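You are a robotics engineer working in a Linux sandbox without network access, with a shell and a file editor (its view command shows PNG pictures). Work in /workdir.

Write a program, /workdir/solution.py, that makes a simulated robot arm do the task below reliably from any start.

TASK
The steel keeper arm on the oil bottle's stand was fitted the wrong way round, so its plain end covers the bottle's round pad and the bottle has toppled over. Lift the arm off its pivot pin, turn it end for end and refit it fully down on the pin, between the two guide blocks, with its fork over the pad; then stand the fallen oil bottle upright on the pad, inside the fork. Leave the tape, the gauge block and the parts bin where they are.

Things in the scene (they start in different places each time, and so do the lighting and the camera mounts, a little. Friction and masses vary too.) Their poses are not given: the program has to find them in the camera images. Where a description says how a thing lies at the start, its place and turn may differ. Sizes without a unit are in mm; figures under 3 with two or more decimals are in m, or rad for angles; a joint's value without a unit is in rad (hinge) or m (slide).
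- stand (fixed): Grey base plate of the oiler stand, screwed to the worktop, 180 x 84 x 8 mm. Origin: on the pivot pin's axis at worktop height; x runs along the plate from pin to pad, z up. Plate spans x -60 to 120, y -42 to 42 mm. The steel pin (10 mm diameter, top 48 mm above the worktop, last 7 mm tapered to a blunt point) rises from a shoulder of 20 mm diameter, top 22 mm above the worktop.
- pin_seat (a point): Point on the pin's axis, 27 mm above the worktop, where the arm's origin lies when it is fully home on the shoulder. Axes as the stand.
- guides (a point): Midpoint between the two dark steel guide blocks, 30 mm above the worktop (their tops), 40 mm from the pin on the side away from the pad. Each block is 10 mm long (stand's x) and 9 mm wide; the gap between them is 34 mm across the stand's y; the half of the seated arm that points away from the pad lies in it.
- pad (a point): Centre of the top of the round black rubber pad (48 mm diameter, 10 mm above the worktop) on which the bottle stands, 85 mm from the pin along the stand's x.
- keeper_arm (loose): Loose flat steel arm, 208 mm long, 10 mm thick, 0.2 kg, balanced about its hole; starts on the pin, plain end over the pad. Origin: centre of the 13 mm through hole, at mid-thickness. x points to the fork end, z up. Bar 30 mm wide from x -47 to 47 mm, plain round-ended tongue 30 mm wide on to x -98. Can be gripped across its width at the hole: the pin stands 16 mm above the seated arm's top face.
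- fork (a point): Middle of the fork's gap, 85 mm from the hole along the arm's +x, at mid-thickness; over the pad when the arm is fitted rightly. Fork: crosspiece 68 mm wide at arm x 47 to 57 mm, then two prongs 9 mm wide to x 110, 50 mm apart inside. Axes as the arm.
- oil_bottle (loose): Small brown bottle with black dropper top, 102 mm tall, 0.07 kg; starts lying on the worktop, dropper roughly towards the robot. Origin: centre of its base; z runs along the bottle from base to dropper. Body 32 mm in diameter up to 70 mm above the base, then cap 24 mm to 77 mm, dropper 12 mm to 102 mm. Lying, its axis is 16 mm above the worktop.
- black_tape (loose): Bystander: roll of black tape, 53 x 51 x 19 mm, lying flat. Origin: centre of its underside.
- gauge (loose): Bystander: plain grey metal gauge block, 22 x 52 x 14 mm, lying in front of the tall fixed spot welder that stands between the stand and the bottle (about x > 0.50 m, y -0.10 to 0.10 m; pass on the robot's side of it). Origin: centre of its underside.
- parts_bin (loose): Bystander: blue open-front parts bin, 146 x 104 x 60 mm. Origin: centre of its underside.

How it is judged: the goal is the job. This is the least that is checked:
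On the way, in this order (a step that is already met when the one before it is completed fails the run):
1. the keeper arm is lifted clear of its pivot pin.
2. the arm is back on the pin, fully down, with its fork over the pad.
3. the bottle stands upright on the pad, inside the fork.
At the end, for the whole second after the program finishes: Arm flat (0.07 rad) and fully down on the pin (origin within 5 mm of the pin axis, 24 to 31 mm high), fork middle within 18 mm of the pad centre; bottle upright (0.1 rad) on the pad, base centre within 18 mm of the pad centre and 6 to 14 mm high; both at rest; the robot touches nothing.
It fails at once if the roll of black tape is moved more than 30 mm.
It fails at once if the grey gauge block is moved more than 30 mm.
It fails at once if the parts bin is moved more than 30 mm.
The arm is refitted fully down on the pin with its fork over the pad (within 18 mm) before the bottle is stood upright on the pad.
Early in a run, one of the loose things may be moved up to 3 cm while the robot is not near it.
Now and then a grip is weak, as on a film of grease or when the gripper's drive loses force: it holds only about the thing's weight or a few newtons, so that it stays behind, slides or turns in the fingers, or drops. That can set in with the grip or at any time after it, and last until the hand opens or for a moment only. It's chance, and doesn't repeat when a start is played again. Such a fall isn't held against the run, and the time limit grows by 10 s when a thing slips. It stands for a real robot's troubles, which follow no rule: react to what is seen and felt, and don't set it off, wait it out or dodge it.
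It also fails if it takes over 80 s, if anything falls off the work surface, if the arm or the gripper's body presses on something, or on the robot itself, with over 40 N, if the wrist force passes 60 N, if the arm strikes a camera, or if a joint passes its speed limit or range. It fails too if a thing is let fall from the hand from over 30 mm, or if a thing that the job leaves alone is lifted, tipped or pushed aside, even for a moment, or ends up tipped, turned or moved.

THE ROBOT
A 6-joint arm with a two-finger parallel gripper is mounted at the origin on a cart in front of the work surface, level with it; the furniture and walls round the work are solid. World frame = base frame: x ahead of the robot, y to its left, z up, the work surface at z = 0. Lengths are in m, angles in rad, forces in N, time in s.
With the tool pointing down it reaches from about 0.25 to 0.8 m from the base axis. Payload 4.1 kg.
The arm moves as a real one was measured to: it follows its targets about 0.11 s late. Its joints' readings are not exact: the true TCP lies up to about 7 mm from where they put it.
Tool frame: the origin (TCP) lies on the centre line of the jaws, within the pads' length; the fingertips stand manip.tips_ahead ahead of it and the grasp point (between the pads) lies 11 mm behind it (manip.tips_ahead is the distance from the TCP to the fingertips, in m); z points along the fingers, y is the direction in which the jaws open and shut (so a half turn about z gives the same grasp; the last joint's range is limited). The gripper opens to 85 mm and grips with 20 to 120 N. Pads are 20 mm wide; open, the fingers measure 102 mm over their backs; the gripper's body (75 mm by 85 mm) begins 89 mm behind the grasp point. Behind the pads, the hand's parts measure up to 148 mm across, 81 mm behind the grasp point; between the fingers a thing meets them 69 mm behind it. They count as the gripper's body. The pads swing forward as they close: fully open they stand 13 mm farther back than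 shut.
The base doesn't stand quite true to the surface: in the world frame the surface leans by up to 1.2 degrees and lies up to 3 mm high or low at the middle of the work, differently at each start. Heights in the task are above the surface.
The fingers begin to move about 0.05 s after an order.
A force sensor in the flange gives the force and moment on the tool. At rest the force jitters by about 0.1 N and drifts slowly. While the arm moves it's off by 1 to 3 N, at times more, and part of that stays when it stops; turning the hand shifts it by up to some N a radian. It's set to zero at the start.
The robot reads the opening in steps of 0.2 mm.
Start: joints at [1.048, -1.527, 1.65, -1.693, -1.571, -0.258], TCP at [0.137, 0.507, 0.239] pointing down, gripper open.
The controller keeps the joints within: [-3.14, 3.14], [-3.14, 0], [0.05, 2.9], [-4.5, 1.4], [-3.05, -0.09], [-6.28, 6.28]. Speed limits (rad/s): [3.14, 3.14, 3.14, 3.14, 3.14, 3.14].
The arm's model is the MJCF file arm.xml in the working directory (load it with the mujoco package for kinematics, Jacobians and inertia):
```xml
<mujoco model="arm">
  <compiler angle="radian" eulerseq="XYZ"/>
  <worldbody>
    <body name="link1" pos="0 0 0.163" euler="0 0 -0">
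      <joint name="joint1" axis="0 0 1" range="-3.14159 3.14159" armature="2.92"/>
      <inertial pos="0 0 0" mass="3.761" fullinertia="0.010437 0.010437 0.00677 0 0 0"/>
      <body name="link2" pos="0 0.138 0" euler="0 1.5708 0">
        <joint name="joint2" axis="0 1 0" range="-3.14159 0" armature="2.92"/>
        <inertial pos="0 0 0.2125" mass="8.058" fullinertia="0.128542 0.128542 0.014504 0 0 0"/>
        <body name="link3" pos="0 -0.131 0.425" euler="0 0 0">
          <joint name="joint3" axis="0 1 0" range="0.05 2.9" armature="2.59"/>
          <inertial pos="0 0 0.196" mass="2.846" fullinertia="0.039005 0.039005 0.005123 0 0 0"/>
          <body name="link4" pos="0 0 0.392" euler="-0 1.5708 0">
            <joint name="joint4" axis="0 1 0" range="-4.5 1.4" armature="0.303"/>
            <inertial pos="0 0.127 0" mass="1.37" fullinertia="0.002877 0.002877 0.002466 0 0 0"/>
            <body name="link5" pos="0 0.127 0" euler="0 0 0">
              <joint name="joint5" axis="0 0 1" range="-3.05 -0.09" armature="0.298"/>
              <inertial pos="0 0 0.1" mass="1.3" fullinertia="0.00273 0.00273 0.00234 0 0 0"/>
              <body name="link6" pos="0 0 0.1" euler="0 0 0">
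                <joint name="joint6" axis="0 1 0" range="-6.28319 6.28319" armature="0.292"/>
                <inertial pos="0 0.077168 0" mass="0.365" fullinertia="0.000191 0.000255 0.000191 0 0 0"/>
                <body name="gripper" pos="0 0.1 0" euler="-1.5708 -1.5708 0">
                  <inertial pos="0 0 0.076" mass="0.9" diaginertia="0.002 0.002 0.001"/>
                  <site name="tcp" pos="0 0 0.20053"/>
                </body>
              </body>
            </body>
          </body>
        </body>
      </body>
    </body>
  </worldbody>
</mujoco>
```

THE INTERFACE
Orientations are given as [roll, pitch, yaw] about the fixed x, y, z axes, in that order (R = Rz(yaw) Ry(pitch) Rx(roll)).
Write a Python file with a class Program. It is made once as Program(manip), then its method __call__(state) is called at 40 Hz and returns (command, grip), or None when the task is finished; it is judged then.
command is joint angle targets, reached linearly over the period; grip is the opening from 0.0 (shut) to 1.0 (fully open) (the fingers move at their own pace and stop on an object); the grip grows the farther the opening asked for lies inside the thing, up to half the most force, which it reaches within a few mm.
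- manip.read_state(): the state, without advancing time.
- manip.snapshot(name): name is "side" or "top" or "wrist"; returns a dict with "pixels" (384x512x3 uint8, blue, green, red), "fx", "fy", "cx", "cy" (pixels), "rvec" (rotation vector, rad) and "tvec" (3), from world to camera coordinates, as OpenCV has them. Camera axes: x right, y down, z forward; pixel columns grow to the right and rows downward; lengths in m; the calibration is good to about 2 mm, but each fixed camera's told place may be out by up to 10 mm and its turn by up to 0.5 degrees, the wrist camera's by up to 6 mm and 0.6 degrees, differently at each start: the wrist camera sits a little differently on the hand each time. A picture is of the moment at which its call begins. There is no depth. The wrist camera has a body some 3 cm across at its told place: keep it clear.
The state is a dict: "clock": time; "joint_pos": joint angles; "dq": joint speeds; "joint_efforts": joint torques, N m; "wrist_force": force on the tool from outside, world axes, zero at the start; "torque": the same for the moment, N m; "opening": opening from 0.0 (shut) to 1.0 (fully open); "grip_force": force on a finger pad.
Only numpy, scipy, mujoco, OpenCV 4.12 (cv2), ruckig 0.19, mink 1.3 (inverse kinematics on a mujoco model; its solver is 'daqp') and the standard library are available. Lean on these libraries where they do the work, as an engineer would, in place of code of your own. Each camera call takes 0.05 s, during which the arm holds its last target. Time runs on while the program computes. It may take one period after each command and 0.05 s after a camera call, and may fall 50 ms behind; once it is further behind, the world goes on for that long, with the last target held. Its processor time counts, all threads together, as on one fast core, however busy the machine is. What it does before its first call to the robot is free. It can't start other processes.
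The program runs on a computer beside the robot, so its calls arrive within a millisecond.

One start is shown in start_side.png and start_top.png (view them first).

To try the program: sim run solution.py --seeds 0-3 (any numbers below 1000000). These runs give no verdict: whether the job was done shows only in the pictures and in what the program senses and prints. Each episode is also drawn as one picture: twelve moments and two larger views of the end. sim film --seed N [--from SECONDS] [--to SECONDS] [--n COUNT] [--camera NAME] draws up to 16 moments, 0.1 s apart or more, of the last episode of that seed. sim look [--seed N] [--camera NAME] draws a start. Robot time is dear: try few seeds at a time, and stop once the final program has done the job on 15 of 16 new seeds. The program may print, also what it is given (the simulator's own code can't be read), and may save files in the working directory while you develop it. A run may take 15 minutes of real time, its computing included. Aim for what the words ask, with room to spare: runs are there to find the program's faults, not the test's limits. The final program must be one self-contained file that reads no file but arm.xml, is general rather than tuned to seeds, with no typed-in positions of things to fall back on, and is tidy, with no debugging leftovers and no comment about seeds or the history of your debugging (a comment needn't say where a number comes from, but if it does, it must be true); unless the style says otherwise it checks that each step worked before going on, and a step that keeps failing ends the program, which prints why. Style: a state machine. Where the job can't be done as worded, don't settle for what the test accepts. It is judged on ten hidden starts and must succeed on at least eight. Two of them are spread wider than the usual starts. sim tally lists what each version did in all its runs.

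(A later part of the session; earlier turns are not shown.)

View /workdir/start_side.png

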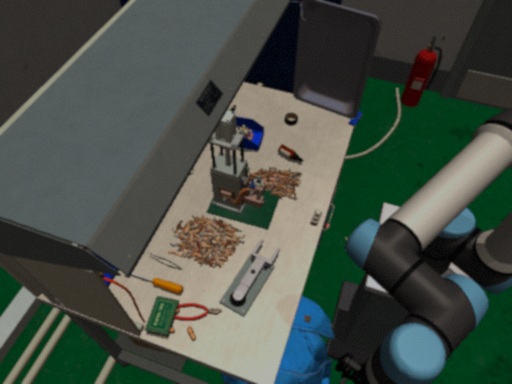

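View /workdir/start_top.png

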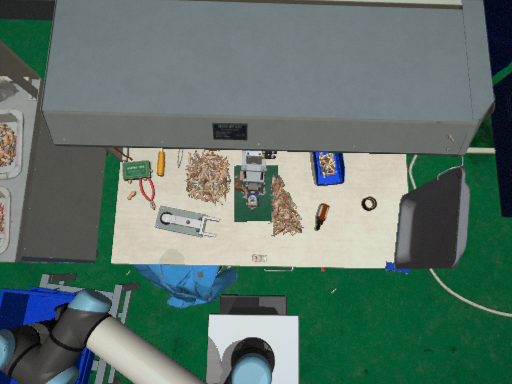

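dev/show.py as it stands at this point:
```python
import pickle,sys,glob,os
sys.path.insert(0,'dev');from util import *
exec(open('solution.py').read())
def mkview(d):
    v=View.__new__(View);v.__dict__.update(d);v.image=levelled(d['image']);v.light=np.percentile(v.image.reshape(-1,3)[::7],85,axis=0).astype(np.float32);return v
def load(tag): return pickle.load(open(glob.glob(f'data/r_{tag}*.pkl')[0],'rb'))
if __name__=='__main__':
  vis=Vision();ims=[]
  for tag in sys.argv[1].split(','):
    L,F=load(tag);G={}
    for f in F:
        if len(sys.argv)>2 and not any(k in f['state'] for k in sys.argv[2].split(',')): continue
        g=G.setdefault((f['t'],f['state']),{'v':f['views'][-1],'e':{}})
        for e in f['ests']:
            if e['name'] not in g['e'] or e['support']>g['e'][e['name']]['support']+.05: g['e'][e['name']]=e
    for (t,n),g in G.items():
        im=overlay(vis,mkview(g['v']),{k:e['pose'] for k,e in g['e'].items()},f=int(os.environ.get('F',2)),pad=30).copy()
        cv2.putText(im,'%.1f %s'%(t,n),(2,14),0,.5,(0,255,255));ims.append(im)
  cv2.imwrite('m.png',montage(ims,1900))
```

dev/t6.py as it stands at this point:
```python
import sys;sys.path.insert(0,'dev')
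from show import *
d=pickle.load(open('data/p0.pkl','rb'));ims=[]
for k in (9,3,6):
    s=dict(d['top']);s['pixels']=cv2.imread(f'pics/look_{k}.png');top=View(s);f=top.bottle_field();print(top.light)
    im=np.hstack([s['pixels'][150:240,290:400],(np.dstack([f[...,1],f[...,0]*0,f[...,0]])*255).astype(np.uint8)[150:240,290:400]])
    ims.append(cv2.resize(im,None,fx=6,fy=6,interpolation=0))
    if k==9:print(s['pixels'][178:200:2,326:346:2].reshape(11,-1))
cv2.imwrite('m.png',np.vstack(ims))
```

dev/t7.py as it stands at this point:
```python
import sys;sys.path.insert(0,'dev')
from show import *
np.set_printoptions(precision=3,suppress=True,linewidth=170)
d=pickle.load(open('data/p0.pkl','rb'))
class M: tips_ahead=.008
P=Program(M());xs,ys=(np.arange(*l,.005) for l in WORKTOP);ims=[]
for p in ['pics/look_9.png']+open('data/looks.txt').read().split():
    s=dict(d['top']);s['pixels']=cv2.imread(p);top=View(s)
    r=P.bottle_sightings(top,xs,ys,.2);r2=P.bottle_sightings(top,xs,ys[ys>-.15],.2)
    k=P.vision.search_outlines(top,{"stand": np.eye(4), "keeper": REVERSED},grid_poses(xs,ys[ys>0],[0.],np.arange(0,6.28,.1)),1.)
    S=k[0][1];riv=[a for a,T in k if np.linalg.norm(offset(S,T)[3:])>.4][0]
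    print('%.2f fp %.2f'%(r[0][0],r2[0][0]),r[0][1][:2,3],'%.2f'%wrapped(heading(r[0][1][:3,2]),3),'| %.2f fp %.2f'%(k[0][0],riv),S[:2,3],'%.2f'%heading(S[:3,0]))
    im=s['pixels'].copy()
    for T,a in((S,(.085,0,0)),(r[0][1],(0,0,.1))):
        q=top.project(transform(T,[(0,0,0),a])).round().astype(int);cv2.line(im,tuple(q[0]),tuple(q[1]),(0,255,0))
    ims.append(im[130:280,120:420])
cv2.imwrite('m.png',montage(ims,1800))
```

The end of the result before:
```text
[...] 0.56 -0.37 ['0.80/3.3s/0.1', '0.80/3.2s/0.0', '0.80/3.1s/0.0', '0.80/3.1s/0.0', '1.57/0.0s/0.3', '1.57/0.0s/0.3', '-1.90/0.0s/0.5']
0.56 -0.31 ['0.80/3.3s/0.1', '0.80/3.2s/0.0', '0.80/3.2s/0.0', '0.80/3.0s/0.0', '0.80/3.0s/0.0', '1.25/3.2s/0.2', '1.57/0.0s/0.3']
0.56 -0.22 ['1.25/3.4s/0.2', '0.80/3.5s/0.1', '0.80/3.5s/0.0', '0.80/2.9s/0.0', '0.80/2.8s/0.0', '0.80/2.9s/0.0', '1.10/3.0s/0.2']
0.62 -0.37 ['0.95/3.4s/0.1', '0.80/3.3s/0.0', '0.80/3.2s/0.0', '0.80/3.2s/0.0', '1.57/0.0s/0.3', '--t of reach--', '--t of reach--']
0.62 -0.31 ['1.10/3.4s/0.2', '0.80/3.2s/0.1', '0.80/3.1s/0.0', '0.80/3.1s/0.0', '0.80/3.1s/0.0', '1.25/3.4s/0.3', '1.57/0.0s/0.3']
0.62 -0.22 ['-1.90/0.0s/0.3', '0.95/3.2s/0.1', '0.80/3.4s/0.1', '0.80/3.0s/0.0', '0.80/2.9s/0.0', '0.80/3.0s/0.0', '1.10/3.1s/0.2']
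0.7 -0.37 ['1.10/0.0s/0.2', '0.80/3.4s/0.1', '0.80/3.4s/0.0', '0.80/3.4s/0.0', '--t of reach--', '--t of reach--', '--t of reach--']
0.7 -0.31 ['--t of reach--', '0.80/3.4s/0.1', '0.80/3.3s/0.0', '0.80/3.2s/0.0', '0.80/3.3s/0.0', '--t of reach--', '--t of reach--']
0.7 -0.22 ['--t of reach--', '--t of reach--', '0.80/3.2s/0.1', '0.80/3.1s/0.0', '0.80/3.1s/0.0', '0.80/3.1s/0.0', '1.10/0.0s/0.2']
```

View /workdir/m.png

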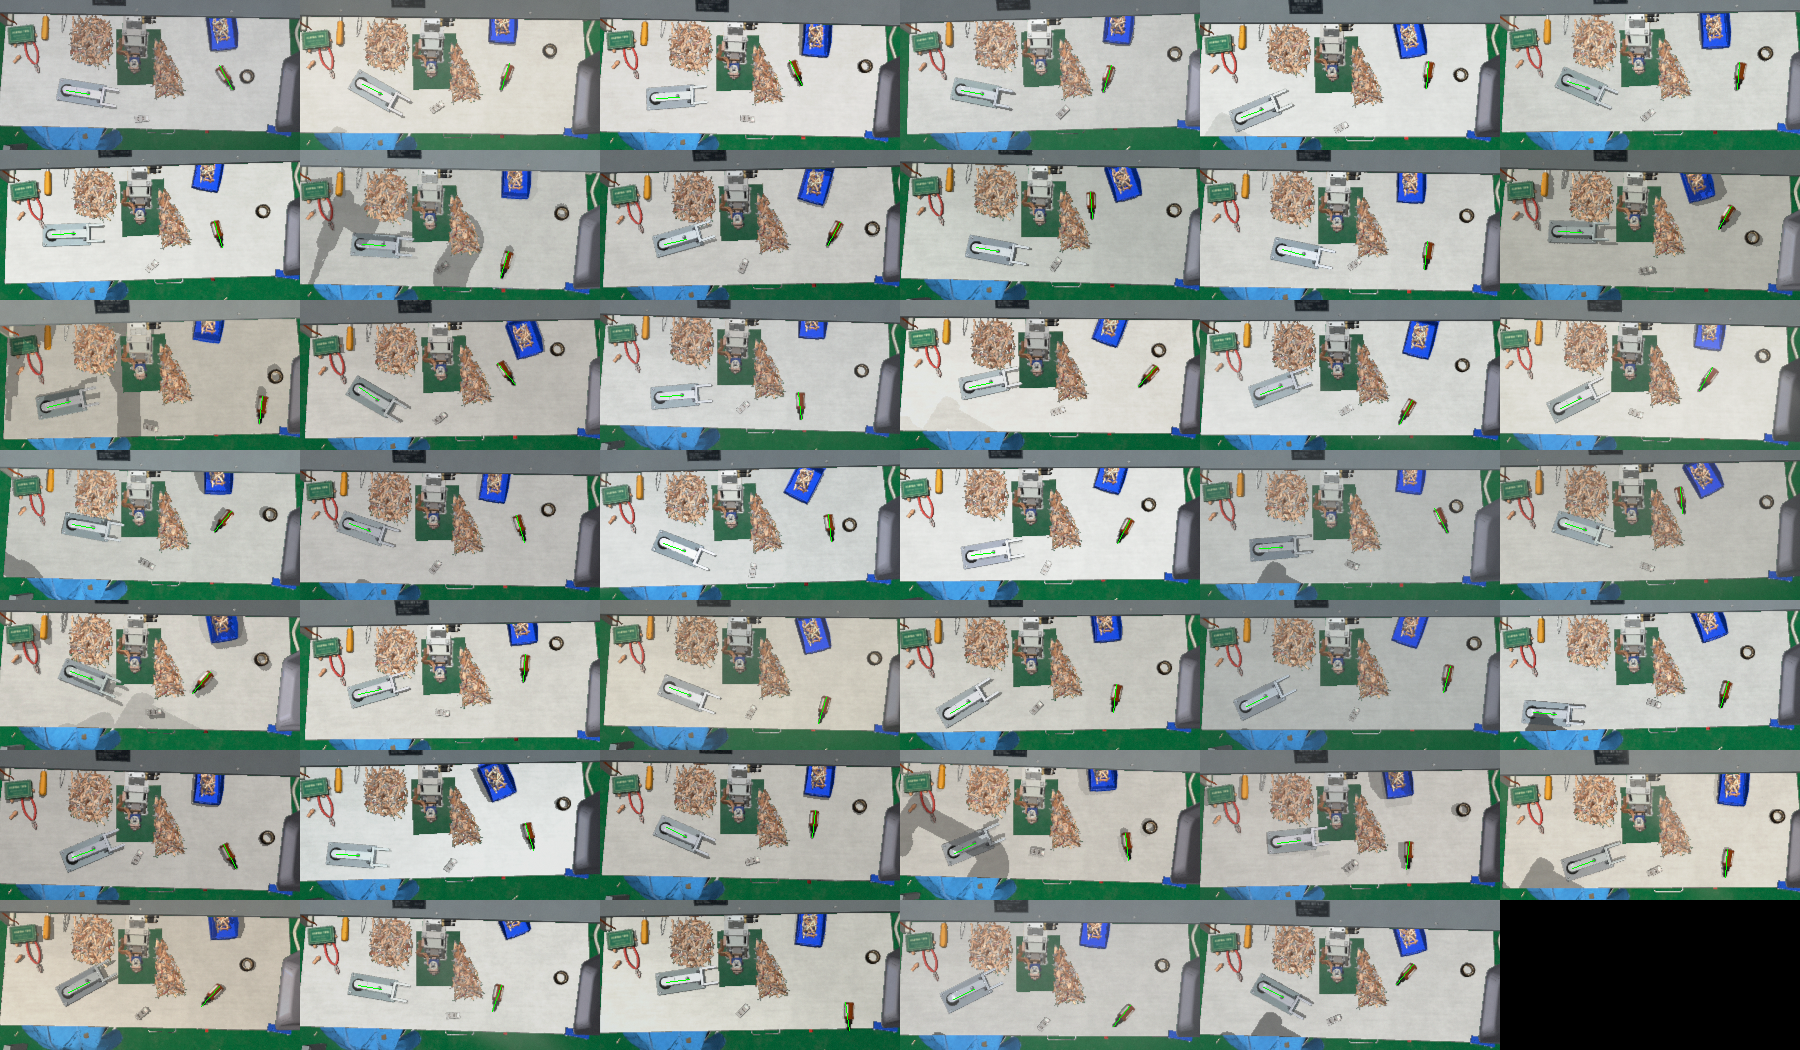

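```bash
cd /workdir; cat > dev/t9.py <<'E'
import sys;sys.path.insert(0,'dev')
from show import *
import show
np.set_printoptions(precision=2,suppress=True,linewidth=170)
d=pickle.load(open('data/p0.pkl','rb'));xs,ys=(np.arange(*l,.005) for l in WORKTOP)
ps=['pics/look_9.png']+open('data/looks.txt').read().split();ps=[ps[i] for i in (0,1,17,37,39,19,22,7,11,12,24,33,9)]
for r0,rw,g0,k0,kw in ((.17,.15,.5,.38,.15),(.12,.13,.55,.5,.2),(.12,.13,.6,.55,.25),(.15,.1,.55,.5,.15),(.1,.1,.55,.55,.2)):
    def bf(self):
        brown=np.clip((redness(self.image)-r0)/rw,0,1)*np.clip((g0-self.image[...,1])/.15,0,1);black=np.clip((k0-self.image.max(axis=2))/kw,0,1)
        return np.dstack([brown,black*(1-brown)])
    View.bottle_field=bf;A=[];B=[]
    for p in ps:
        s=dict(d['top']);s['pixels']=cv2.imread(p);top=View(s);ya=np.arange(0,6.28,.2)
        A.append(Vision.search_bottle(top,grid_poses(xs,ys[ys<-.12],[.016],ya,np.pi/2))[0][0]);B.append(Vision.search_bottle(top,grid_poses(xs,ys[ys>-.1],[.016],ya,np.pi/2))[0][0])
    print(r0,rw,g0,k0,kw,np.array(A),'fp',np.array(B).max())
E
python dev/t9.py
```

```text
0.17 0.15 0.5 0.38 0.15 [0.58 0.66 0.67 0.49 0.66 0.77 0.67 0.74 0.63 0.75 0.7  0.66 0.85] fp 0.43123963
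0.12 0.13 0.55 0.5 0.2 [0.74 0.85 0.86 0.77 0.81 0.77 0.73 0.73 0.67 0.77 0.73 0.7  0.83] fp 0.5458208
0.12 0.13 0.6 0.55 0.25 [0.76 0.86 0.86 0.8  0.82 0.78 0.76 0.73 0.68 0.78 0.74 0.7  0.84] fp 0.53499866
0.15 0.1 0.55 0.5 0.15 [0.76 0.87 0.86 0.8  0.82 0.8  0.74 0.74 0.67 0.78 0.76 0.74 0.86] fp 0.5345935
0.1 0.1 0.55 0.55 0.2 [0.79 0.88 0.86 0.82 0.84 0.73 0.76 0.71 0.68 0.76 0.74 0.65 0.83] fp 0.58831954
```

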